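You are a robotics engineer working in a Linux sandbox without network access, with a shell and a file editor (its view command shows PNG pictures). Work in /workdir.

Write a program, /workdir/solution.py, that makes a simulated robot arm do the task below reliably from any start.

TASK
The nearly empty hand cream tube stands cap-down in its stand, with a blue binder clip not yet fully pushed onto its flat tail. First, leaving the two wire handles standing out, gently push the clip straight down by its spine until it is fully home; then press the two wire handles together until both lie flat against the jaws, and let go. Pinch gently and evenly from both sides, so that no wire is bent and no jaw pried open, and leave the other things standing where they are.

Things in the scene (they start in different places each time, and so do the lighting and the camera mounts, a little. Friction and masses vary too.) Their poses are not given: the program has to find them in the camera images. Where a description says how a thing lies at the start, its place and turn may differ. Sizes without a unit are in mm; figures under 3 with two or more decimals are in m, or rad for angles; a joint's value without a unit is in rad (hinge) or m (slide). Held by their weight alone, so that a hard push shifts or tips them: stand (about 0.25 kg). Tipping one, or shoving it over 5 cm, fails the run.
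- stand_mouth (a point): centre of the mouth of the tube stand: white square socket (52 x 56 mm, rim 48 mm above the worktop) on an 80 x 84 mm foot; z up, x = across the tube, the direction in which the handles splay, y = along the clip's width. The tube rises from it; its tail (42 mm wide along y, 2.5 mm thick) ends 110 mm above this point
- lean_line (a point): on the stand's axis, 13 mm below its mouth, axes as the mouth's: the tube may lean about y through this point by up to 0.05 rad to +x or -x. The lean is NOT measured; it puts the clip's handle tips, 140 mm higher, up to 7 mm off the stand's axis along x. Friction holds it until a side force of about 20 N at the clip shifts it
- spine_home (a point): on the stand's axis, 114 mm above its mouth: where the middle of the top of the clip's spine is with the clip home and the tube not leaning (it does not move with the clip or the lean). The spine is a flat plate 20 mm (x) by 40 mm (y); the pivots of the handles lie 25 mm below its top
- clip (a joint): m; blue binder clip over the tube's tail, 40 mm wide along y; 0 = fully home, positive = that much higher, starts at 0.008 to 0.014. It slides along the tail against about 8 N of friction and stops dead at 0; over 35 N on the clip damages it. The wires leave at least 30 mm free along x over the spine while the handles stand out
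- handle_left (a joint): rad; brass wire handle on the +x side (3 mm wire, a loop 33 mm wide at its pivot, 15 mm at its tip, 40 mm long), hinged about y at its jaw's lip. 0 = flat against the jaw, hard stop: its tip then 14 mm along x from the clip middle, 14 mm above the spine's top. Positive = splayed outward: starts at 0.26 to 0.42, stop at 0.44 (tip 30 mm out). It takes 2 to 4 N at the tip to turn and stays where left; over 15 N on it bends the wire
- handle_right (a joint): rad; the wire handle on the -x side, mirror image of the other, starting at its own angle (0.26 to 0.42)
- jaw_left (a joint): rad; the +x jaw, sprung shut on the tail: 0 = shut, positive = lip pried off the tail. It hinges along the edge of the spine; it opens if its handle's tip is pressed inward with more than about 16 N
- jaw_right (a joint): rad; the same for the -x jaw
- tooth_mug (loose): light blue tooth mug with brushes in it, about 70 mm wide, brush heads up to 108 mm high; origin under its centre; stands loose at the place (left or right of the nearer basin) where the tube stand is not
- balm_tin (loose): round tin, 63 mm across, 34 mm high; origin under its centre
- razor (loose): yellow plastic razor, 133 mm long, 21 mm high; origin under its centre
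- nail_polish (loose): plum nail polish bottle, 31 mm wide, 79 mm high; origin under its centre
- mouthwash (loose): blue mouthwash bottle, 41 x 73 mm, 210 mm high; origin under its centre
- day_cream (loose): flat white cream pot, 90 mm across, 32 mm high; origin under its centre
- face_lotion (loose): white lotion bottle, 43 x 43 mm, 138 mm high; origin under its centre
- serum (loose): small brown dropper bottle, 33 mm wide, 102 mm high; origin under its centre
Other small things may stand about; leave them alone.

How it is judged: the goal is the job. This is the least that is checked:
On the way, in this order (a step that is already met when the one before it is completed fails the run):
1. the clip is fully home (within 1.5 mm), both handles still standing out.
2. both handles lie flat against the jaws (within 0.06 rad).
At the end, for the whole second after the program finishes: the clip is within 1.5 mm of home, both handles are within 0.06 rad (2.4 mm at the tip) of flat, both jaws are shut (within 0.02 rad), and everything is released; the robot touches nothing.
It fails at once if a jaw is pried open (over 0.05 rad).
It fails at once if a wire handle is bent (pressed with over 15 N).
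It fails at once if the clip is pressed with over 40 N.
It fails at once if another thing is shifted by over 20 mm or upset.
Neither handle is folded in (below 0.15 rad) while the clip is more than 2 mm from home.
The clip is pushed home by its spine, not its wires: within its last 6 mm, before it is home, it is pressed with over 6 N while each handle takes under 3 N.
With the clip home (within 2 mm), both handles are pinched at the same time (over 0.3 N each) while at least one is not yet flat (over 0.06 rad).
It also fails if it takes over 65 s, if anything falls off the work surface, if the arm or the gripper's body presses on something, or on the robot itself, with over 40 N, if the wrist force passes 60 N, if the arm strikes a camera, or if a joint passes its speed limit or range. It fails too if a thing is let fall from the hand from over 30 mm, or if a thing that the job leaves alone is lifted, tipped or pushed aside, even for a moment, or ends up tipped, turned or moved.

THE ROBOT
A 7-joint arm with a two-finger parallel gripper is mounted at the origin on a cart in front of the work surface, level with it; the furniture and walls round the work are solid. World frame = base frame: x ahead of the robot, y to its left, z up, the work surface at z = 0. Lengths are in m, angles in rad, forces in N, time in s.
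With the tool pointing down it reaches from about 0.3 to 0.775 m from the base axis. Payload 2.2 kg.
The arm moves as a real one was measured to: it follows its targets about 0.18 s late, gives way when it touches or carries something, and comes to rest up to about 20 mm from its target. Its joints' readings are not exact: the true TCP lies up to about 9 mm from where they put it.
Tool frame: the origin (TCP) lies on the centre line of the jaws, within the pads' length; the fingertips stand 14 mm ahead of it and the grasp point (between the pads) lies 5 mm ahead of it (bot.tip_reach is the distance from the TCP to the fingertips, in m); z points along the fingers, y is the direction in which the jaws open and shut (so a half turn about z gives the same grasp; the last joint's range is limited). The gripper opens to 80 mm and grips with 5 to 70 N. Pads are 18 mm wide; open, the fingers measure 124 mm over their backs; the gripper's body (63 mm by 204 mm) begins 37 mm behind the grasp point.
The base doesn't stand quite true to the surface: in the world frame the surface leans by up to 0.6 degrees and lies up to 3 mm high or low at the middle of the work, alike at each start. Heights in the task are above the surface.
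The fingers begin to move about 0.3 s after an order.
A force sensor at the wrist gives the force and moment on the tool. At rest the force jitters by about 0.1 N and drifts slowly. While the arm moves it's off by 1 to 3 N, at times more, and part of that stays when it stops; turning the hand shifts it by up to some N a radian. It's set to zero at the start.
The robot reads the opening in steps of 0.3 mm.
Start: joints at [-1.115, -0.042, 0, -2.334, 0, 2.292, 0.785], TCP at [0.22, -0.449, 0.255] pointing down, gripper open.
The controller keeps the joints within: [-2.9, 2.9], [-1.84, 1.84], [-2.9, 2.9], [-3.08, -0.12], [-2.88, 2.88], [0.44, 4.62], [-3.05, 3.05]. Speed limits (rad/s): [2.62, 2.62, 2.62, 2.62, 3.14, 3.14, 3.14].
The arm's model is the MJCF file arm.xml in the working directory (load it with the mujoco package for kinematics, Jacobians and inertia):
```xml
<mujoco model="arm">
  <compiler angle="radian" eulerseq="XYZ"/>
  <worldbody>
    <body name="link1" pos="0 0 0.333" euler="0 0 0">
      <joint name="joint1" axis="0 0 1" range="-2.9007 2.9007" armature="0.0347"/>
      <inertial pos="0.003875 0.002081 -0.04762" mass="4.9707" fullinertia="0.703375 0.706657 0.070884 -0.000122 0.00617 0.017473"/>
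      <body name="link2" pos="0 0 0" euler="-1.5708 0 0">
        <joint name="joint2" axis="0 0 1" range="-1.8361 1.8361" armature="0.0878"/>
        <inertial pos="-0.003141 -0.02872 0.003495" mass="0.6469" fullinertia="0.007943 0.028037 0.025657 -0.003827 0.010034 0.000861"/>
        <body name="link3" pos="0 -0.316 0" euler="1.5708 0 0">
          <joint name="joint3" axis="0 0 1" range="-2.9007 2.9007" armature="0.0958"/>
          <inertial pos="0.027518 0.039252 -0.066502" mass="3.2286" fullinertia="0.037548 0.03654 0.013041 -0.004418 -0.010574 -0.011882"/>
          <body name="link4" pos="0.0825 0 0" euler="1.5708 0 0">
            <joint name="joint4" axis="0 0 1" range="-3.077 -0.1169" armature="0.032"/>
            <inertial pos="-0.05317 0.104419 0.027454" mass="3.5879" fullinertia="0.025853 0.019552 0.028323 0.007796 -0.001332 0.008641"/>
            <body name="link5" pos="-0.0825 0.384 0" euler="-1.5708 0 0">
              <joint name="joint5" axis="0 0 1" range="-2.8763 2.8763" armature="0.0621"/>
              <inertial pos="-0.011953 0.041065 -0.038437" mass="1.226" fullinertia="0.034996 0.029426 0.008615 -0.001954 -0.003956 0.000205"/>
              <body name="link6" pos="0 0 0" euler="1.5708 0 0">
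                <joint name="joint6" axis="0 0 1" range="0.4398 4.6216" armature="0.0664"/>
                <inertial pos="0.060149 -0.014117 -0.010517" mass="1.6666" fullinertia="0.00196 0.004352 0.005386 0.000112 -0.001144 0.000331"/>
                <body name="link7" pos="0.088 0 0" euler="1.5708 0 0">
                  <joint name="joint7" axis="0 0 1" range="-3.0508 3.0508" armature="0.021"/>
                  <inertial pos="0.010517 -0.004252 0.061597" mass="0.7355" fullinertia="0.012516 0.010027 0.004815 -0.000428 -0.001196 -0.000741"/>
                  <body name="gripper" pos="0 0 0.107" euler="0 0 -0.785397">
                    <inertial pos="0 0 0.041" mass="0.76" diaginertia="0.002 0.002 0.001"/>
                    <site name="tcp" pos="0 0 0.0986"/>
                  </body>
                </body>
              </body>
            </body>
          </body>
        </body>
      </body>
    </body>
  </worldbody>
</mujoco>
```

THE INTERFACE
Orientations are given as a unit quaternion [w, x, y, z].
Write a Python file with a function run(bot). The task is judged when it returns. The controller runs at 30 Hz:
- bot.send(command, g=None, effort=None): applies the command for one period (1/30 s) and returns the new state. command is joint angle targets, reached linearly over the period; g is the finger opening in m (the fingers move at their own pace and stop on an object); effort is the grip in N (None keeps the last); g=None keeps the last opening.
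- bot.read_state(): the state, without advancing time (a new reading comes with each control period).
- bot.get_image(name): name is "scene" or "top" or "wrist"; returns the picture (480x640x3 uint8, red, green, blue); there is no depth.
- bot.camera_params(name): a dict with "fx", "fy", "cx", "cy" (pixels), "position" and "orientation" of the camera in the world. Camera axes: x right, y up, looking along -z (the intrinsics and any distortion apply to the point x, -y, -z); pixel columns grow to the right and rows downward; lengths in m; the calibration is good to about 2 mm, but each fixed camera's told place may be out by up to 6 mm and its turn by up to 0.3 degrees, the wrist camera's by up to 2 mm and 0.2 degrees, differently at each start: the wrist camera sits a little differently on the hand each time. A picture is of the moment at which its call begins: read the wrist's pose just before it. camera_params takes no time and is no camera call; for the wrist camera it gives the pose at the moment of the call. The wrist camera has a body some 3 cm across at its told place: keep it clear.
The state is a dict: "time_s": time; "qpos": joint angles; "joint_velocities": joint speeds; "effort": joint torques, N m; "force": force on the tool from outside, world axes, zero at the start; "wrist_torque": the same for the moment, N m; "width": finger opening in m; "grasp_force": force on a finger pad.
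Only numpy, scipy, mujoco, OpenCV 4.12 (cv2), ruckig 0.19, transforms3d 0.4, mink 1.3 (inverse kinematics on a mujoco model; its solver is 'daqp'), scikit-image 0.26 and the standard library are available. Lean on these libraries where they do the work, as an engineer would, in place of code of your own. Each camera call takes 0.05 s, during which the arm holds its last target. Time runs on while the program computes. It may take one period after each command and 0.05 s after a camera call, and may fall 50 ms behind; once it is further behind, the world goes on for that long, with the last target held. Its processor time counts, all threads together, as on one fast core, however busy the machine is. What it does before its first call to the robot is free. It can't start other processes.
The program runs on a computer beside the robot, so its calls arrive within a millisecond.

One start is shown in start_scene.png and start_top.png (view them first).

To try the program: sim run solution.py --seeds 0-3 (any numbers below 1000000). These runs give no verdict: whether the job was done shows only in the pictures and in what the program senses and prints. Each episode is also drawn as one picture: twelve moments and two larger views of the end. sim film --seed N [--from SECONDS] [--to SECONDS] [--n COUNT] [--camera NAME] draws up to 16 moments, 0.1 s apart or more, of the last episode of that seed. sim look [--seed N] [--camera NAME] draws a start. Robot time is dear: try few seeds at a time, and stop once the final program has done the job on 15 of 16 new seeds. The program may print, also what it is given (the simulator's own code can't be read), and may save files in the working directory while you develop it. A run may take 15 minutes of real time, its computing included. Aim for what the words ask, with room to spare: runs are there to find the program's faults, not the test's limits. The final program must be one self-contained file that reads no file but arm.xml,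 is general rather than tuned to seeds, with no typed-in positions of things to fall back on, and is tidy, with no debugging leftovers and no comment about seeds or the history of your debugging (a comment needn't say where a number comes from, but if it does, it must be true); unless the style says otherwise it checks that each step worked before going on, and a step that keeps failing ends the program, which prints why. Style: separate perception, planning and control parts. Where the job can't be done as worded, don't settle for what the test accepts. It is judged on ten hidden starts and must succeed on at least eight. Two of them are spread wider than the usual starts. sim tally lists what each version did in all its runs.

```bash
cd /workdir; ls -la; sim --help; nproc
```

View /workdir/start_scene.png

View /workdir/start_top.png

```text
total 840
drwxr-xr-x  3 agent agent   4096 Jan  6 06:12 .
drwxr-xr-x 23 root  root    4096 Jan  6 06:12 ..
-rw-r--r--  1 agent agent   2541 Jan  1  1970 arm.xml
drwxr-xr-x  2 agent agent   4096 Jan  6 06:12 pics
-rw-r--r--  1 agent agent 355727 Jan  1  1970 start_scene.png
-rw-r--r--  1 agent agent 485320 Jan  1  1970 start_top.png
usage: sim [-h] {run,look,film,tally} ...

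positional arguments:
  {run,look,film,tally}

options:
  -h, --help            show this help message and exit
4
```

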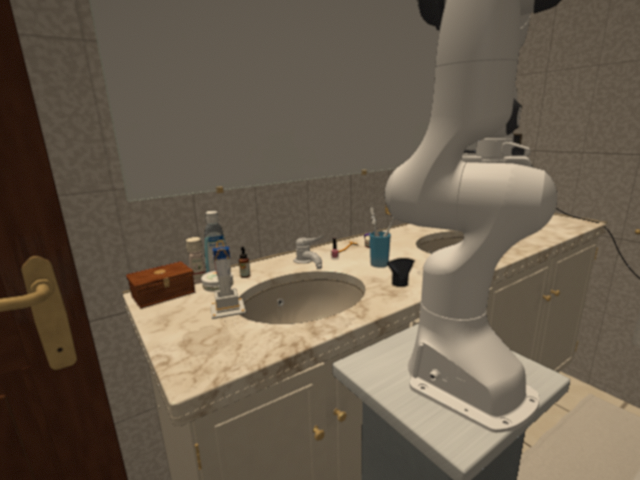

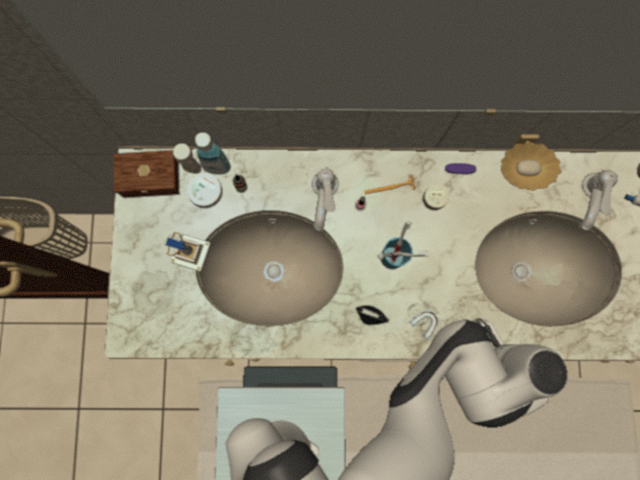

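```bash
cd /workdir; for c in run look film tally; do sim $c --help; done; ls pics; for s in 1 2 3 4 5 6; do sim look --seed $s --camera top; done; sim look --seed 1 --camera wrist; ls pics
```

```text
usage: sim run [-h] [--seeds SEEDS] [--film] program

positional arguments:
  program

options:
  -h, --help     show this help message and exit
  --seeds SEEDS
  --film
usage: sim look [-h] [--seed SEED] [--camera CAMERA]

options:
  -h, --help       show this help message and exit
  --seed SEED
  --camera CAMERA
usage: sim film [-h] [--seed SEED] [--from START] [--to STOP] [--n N]
                [--camera CAMERA]

options:
  -h, --help       show this help message and exit
  --seed SEED
  --from START
  --to STOP
  --n N
  --camera CAMERA
usage: sim tally [-h] [program]

positional arguments:
  program

options:
  -h, --help  show this help message and exit
picture: /workdir/pics/look_1.png
picture: /workdir/pics/look_2.png
picture: /workdir/pics/look_3.png
picture: /workdir/pics/look_4.png
picture: /workdir/pics/look_5.png
picture: /workdir/pics/look_6.png
picture: /workdir/pics/look_7.png
look_1.png
look_2.png
look_3.png
look_4.png
look_5.png
look_6.png
look_7.png
```

```bash
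cd /workdir; python -c "
import cv2,numpy as np
ims=[cv2.imread(f'pics/look_{i}.png') for i in range(1,8)]
print([i.shape for i in ims])
cv2.imwrite('m.png',np.vstack([np.hstack(ims[0:3]),np.hstack(ims[3:6])]))"
```

View /workdir/m.png

View /workdir/pics/look_7.png

```text
[(480, 640, 3), (480, 640, 3), (480, 640, 3), (480, 640, 3), (480, 640, 3), (480, 640, 3), (480, 640, 3)]
```

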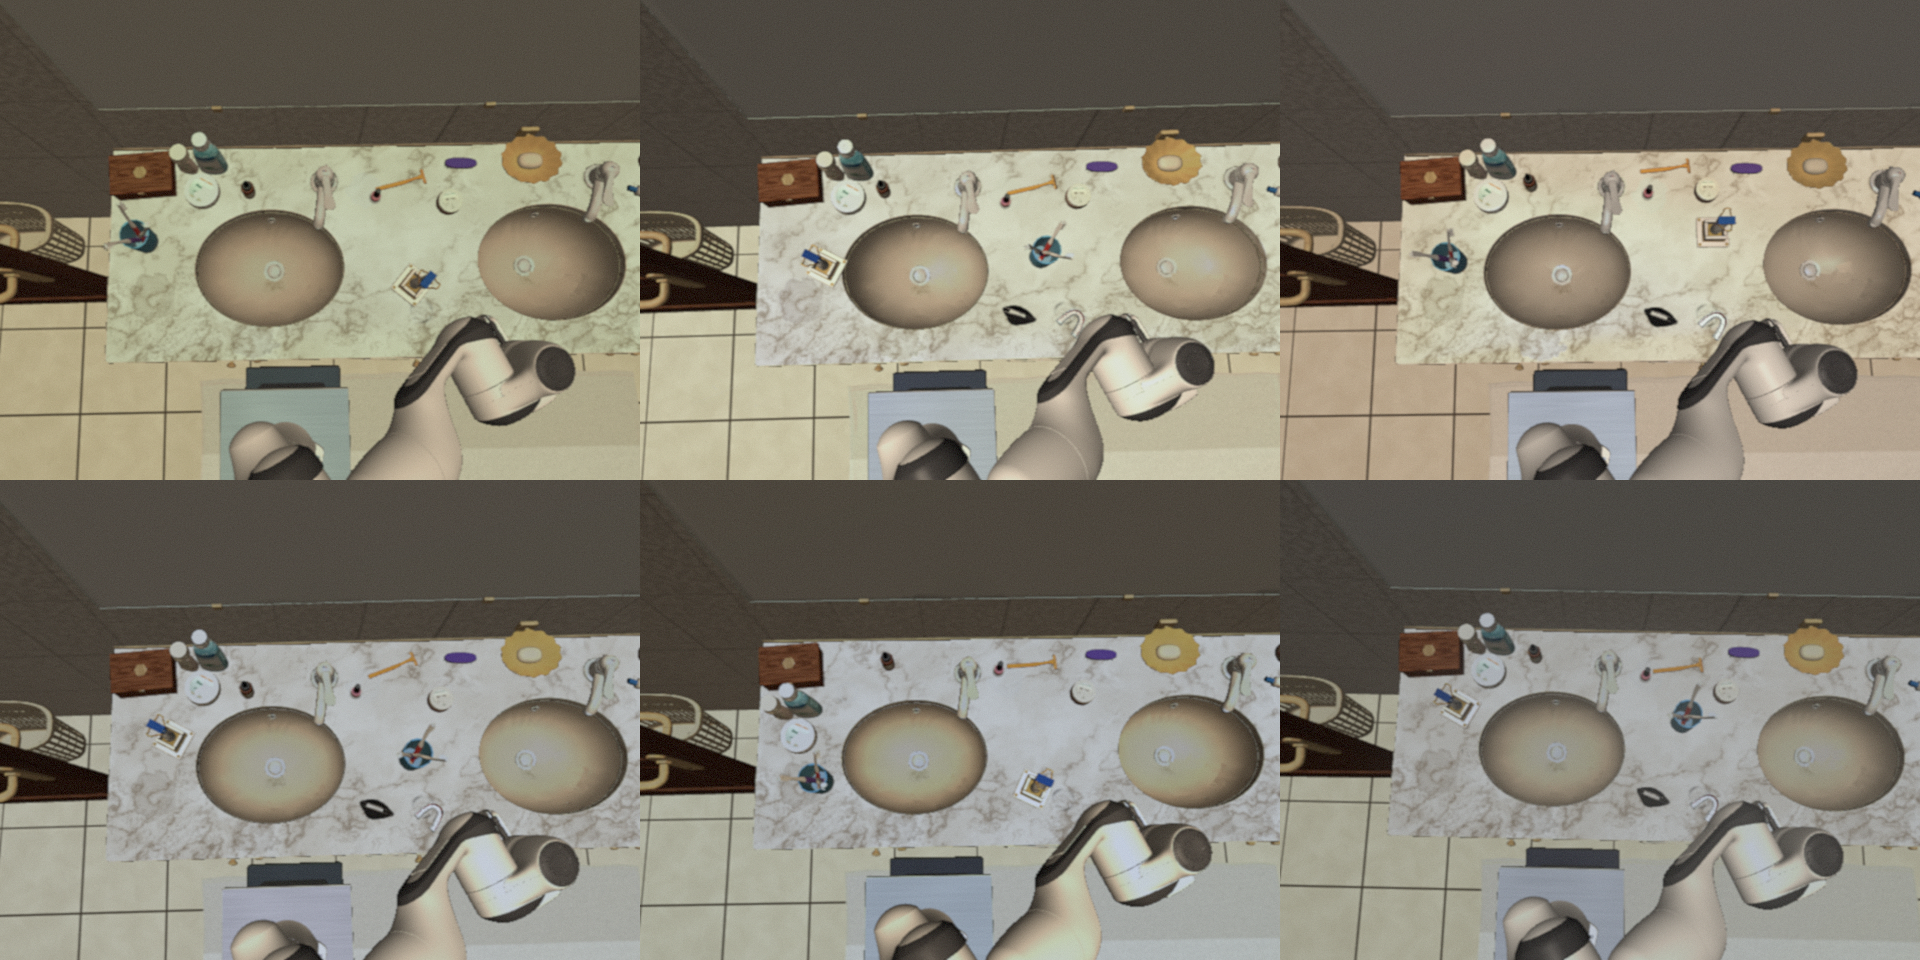

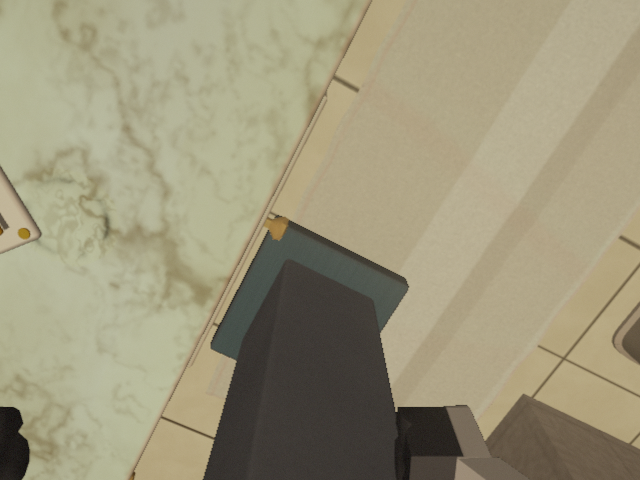

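```bash
cd /workdir; mkdir -p dev; cat > dev/p0.py <<'E'
import numpy as np, cv2, mujoco
def run(bot):
    s=bot.read_state(); print(s, bot.tip_reach, [a for a in dir(bot) if a[0]!='_'])
    m=mujoco.MjModel.from_xml_path('arm.xml'); d=mujoco.MjData(m); d.qpos[:]=s['qpos']; mujoco.mj_forward(m,d)
    p=d.site_xpos[0];R=d.site_xmat[0].reshape(3,3); print(p,R)
    for n in ['scene','top','wrist']:
        print(n,bot.camera_params(n)); cv2.imwrite(f'dev/p0_{n}.png',bot.get_image(n)[...,::-1])
    c=bot.camera_params('wrist'); Rc=np.zeros(9); mujoco.mju_quat2Mat(Rc,np.array(c['orientation']))
    print(R.T@(np.array(c['position'])-p), R.T@Rc.reshape(3,3))
    q=np.array(s['qpos'])
    for i in range(60):
        s=bot.send(q,g=0.0,effort=10); print(round(s['time_s'],3),s['width'],s['grasp_force'],np.round(s['force'],2))
    cv2.imwrite(f'dev/p0_closed.png',bot.get_image('wrist')[...,::-1])
    for i in range(40):
        s=bot.send(q,g=0.0005*i); print(round(s['time_s'],3),0.0005*i,s['width'],s['grasp_force'])
E
sim run dev/p0.py --seeds 0
```

```text
seed 0: ran (4.83 s)
  peaks (forces smoothed over 0.04 s; joint_speed as a share of its limit): {'wrist_N': 0.11, 'joint_speed': 0.0}
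  printed:
    {'time_s': 0.0, 'qpos': array([-1.11510272e+00, -4.08493184e-02,  1.05057467e-04, -2.33626188e+00,
           -6.88861329e-08,  2.29259182e+00,  7.85404788e-01]), 'joint_velocities': array([-6.26564131e-04,  6.50090611e-05, -3.73491784e-04,  4.46857680e-04,
            2.96478119e-04,  1.09088629e-03,  1.95231115e-04]), 'effort': array([  0.10523272, -26.92234559,   0.07864525,  21.14309774,
             0.47340184,   2.36929777,   0.03955806]), 'force': array([0., 0., 0.]), 'wrist_torque': array([-0.00151885, -0.00098245, -0.0022846 ]), 'grasp_force': 0.0, 'width': 0.08064} 0.0136 ['IKError', 'camera_params', 'get_image', 'read_state', 'send', 'tip_reach']
    [ 0.21971957 -0.44819256  0.25349662] [[ 4.40171072e-01 -8.97913076e-01 -1.23893997e-03]
     [-8.97909501e-01 -4.40172815e-01  2.53408828e-03]
     [-2.82073870e-03 -2.97638846e-06 -9.99996022e-01]]
    scene {'fx': 367.0018987642132, 'fy': 367.0018987642132, 'cx': 320.8872340340131, 'cy': 241.98818850820365, 'position': array([-0.34683583,  0.50532392,  0.43595781]), 'orientation': array([-0.36046063, -0.27936877,  0.52212992,  0.7206952 ])}
    top {'fx': 552.6363829916011, 'fy': 552.6363829916011, 'cx': 312.2057435111999, 'cy': 244.4904235426196, 'position': array([ 0.27935865, -0.05429827,  1.41332825]), 'orientation': array([ 0.70496215,  0.06572287, -0.06456179, -0.70323584])}
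    wrist {'fx': 516.7481390366034, 'fy': 516.7481390366034, 'cx': 320.8822371920079, 'cy': 251.2777302074445, 'position': array([ 0.23191268, -0.52528103,  0.33245378]), 'orientation': array([-0.22263246,  0.0394911 , -0.17054596,  0.95905647])}
    [ 0.0743628   0.02298363 -0.0791673 ] [[ 3.69765561e-04  9.39677585e-01  3.42061252e-01]
     [ 9.99999914e-01 -4.11008178e-04  4.80897569e-05]
     [ 1.85778839e-04  3.42061205e-01 -9.39677656e-01]]
    0.183 0.08064 0.0 [-0.    0.15  0.09]
    0.217 0.08064 0.0 [-0.05  0.06  0.03]
    0.25 0.08064 0.0 [ 0.01 -0.14  0.14]
    0.283 0.08064 0.0 [ 0.09 -0.32  0.15]
    0.317 0.08064 0.0 [-0.07 -0.12  0.17]
    0.35 0.08064 0.0 [-0.04  0.2   0.19]
    0.383 0.08064 0.0 [-0.18 -0.08  0.1 ]
    0.417 0.08064 0.0 [-0.23 -0.07 -0.  ]
    0.45 0.08064 0.0 [ 0.02 -0.08  0.1 ]
    0.483 0.079488 0.0 [-0.03 -0.2  -0.19]
    0.517 0.077184 0.0 [ 0.03 -0.15 -0.1 ]
    0.55 0.074304 0.0 [-0.12 -0.16 -0.12]
    0.583 0.071136 0.0 [-0.15 -0.01 -0.14]
    0.617 0.067968 0.0 [-0.03 -0.15 -0.03]
    0.65 0.0648 0.0 [-0.1  -0.06 -0.01]
    0.683 0.061344 0.0 [-0.1  -0.17  0.  ]
    0.717 0.058176 0.0 [-0.07 -0.06 -0.01]
    0.75 0.054720000000000005 0.0 [ 0.   -0.08  0.08]
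    0.783 0.051552 0.0 [-0.15 -0.   -0.03]
    0.817 0.048096 0.0 [-0.1  -0.22 -0.11]
    0.85 0.044928 0.0 [-0.08 -0.11 -0.01]
    0.883 0.041472 0.0 [-0.11 -0.06 -0.03]
    0.917 0.038304 0.0 [-0.01 -0.01 -0.03]
    0.95 0.034848000000000004 0.0 [-0.09 -0.2   0.  ]
    0.983 0.031392 0.0 [-0.05 -0.1  -0.04]
    1.017 0.028224 0.0 [-0.11 -0.19 -0.13]
    1.05 0.024768000000000002 0.0 [-0.12 -0.18 -0.09]
    1.083 0.0216 0.0 [-0.06 -0.11 -0.07]
    1.117 0.018144 0.0 [-0.1   0.   -0.05]
    1.15 0.014976 0.0 [-0.03 -0.09 -0.12]
    1.183 0.01152 0.0 [-0.04 -0.15 -0.07]
    1.217 0.008064 0.0 [-0.07 -0.06 -0.08]
    1.25 0.004896 0.0 [-0.08 -0.09 -0.11]
    1.283 0.002304 0.0 [ 0.01 -0.15 -0.06]
    1.317 0.001152 0.0 [-0.06 -0.12 -0.11]
    1.35 0.000576 0.0 [ 0.01 -0.22 -0.02]
    1.383 0.000576 0.0 [-0.11 -0.11 -0.04]
    1.417 0.000576 0.0 [-0.06 -0.03 -0.01]
    1.45 0.000576 0.0 [-0.09 -0.08 -0.01]
    1.483 0.000576 0.0 [-0.13 -0.1  -0.01]
    1.517 0.000576 0.0 [-0.11 -0.07 -0.05]
    1.55 0.000576 0.0 [-0.01 -0.13 -0.08]
    1.583 0.000576 0.0 [ 0.04 -0.   -0.  ]
    1.617 0.000576 0.0 [-0.09 -0.16 -0.05]
    1.65 0.000576 0.0 [-0.04  0.02 -0.05]
    1.683 0.000576 0.0 [-0.08  0.01 -0.07]
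    1.717 0.000576 0.0 [ 0.03  0.   -0.02]
    1.75 0.000576 0.0 [ 0.13 -0.05 -0.15]
    1.783 0.000576 0.0 [-0.23 -0.1  -0.14]
    1.817 0.000576 0.0 [-0.   -0.12 -0.1 ]
    1.85 0.000576 0.0 [ 0.04  0.08 -0.08]
    1.883 0.000576 0.0 [ 0.03 -0.1  -0.03]
    1.917 0.000576 0.0 [-0.02 -0.1   0.03]
    1.95 0.000576 0.0 [ 0.05 -0.04 -0.  ]
    1.983 0.000576 0.0 [ 0.   -0.17 -0.11]
    2.017 0.000576 0.0 [-0.04 -0.05  0.  ]
    2.05 0.000576 0.0 [-0.05 -0.16 -0.14]
    2.083 0.000576 0.0 [-0.03 -0.19 -0.01]
    2.117 0.000576 0.0 [-0.06 -0.05 -0.02]
    2.15 0.000576 0.0 [-0.02 -0.06 -0.17]
    2.233 0.0 0.000576 0.0
    2.267 0.0005 0.000576 0.0
    2.3 0.001 0.000576 0.0
    2.333 0.0015 0.000576 0.0
    2.367 0.002 0.000576 0.0
    2.4 0.0025 0.000576 0.0
    2.433 0.003 0.000576 0.0
    2.467 0.0035 0.000576 0.0
    2.5 0.004 0.000576 0.0
    2.533 0.0045000000000000005 0.000576 0.0
    2.567 0.005 0.000576 0.0
    2.6 0.0055 0.000864 0.0
    2.633 0.006 0.001152 0.0
    2.667 0.006500000000000001 0.00144 0.0
    2.7 0.007 0.002016 0.0
    2.733 0.0075 0.002592 0.0
    2.767 0.008 0.00288 0.0
    2.8 0.0085 0.003456 0.0
    2.833 0.009000000000000001 0.004032 0.0
    2.867 0.0095 0.004608 0.0
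    2.9 0.01 0.004896 0.0
    2.933 0.0105 0.005472 0.0
    2.967 0.011 0.006048 0.0
    3.0 0.0115 0.0066240000000000005 0.0
    3.033 0.012 0.006912 0.0
    3.067 0.0125 0.007488 0.0
    3.1 0.013000000000000001 0.008064 0.0
    3.133 0.0135 0.00864 0.0
    3.167 0.014 0.008928 0.0
    3.2 0.0145 0.009504 0.0
    3.233 0.015 0.01008 0.0
    3.267 0.0155 0.010368 0.0
    3.3 0.016 0.010944 0.0
    3.333 0.0165 0.01152 0.0
    3.367 0.017 0.012096 0.0
    3.4 0.0175 0.012384000000000001 0.0
    3.433 0.018000000000000002 0.012960000000000001 0.0
    3.467 0.0185 0.013536000000000001 0.0
    3.5 0.019 0.014112 0.0
    3.533 0.0195 0.0144 0.0
seed 0 drawn, picture: /workdir/pics/film_1_0.png
1 run
```

View /workdir/dev/p0_closed.png

View /workdir/pics/film_1_0.png

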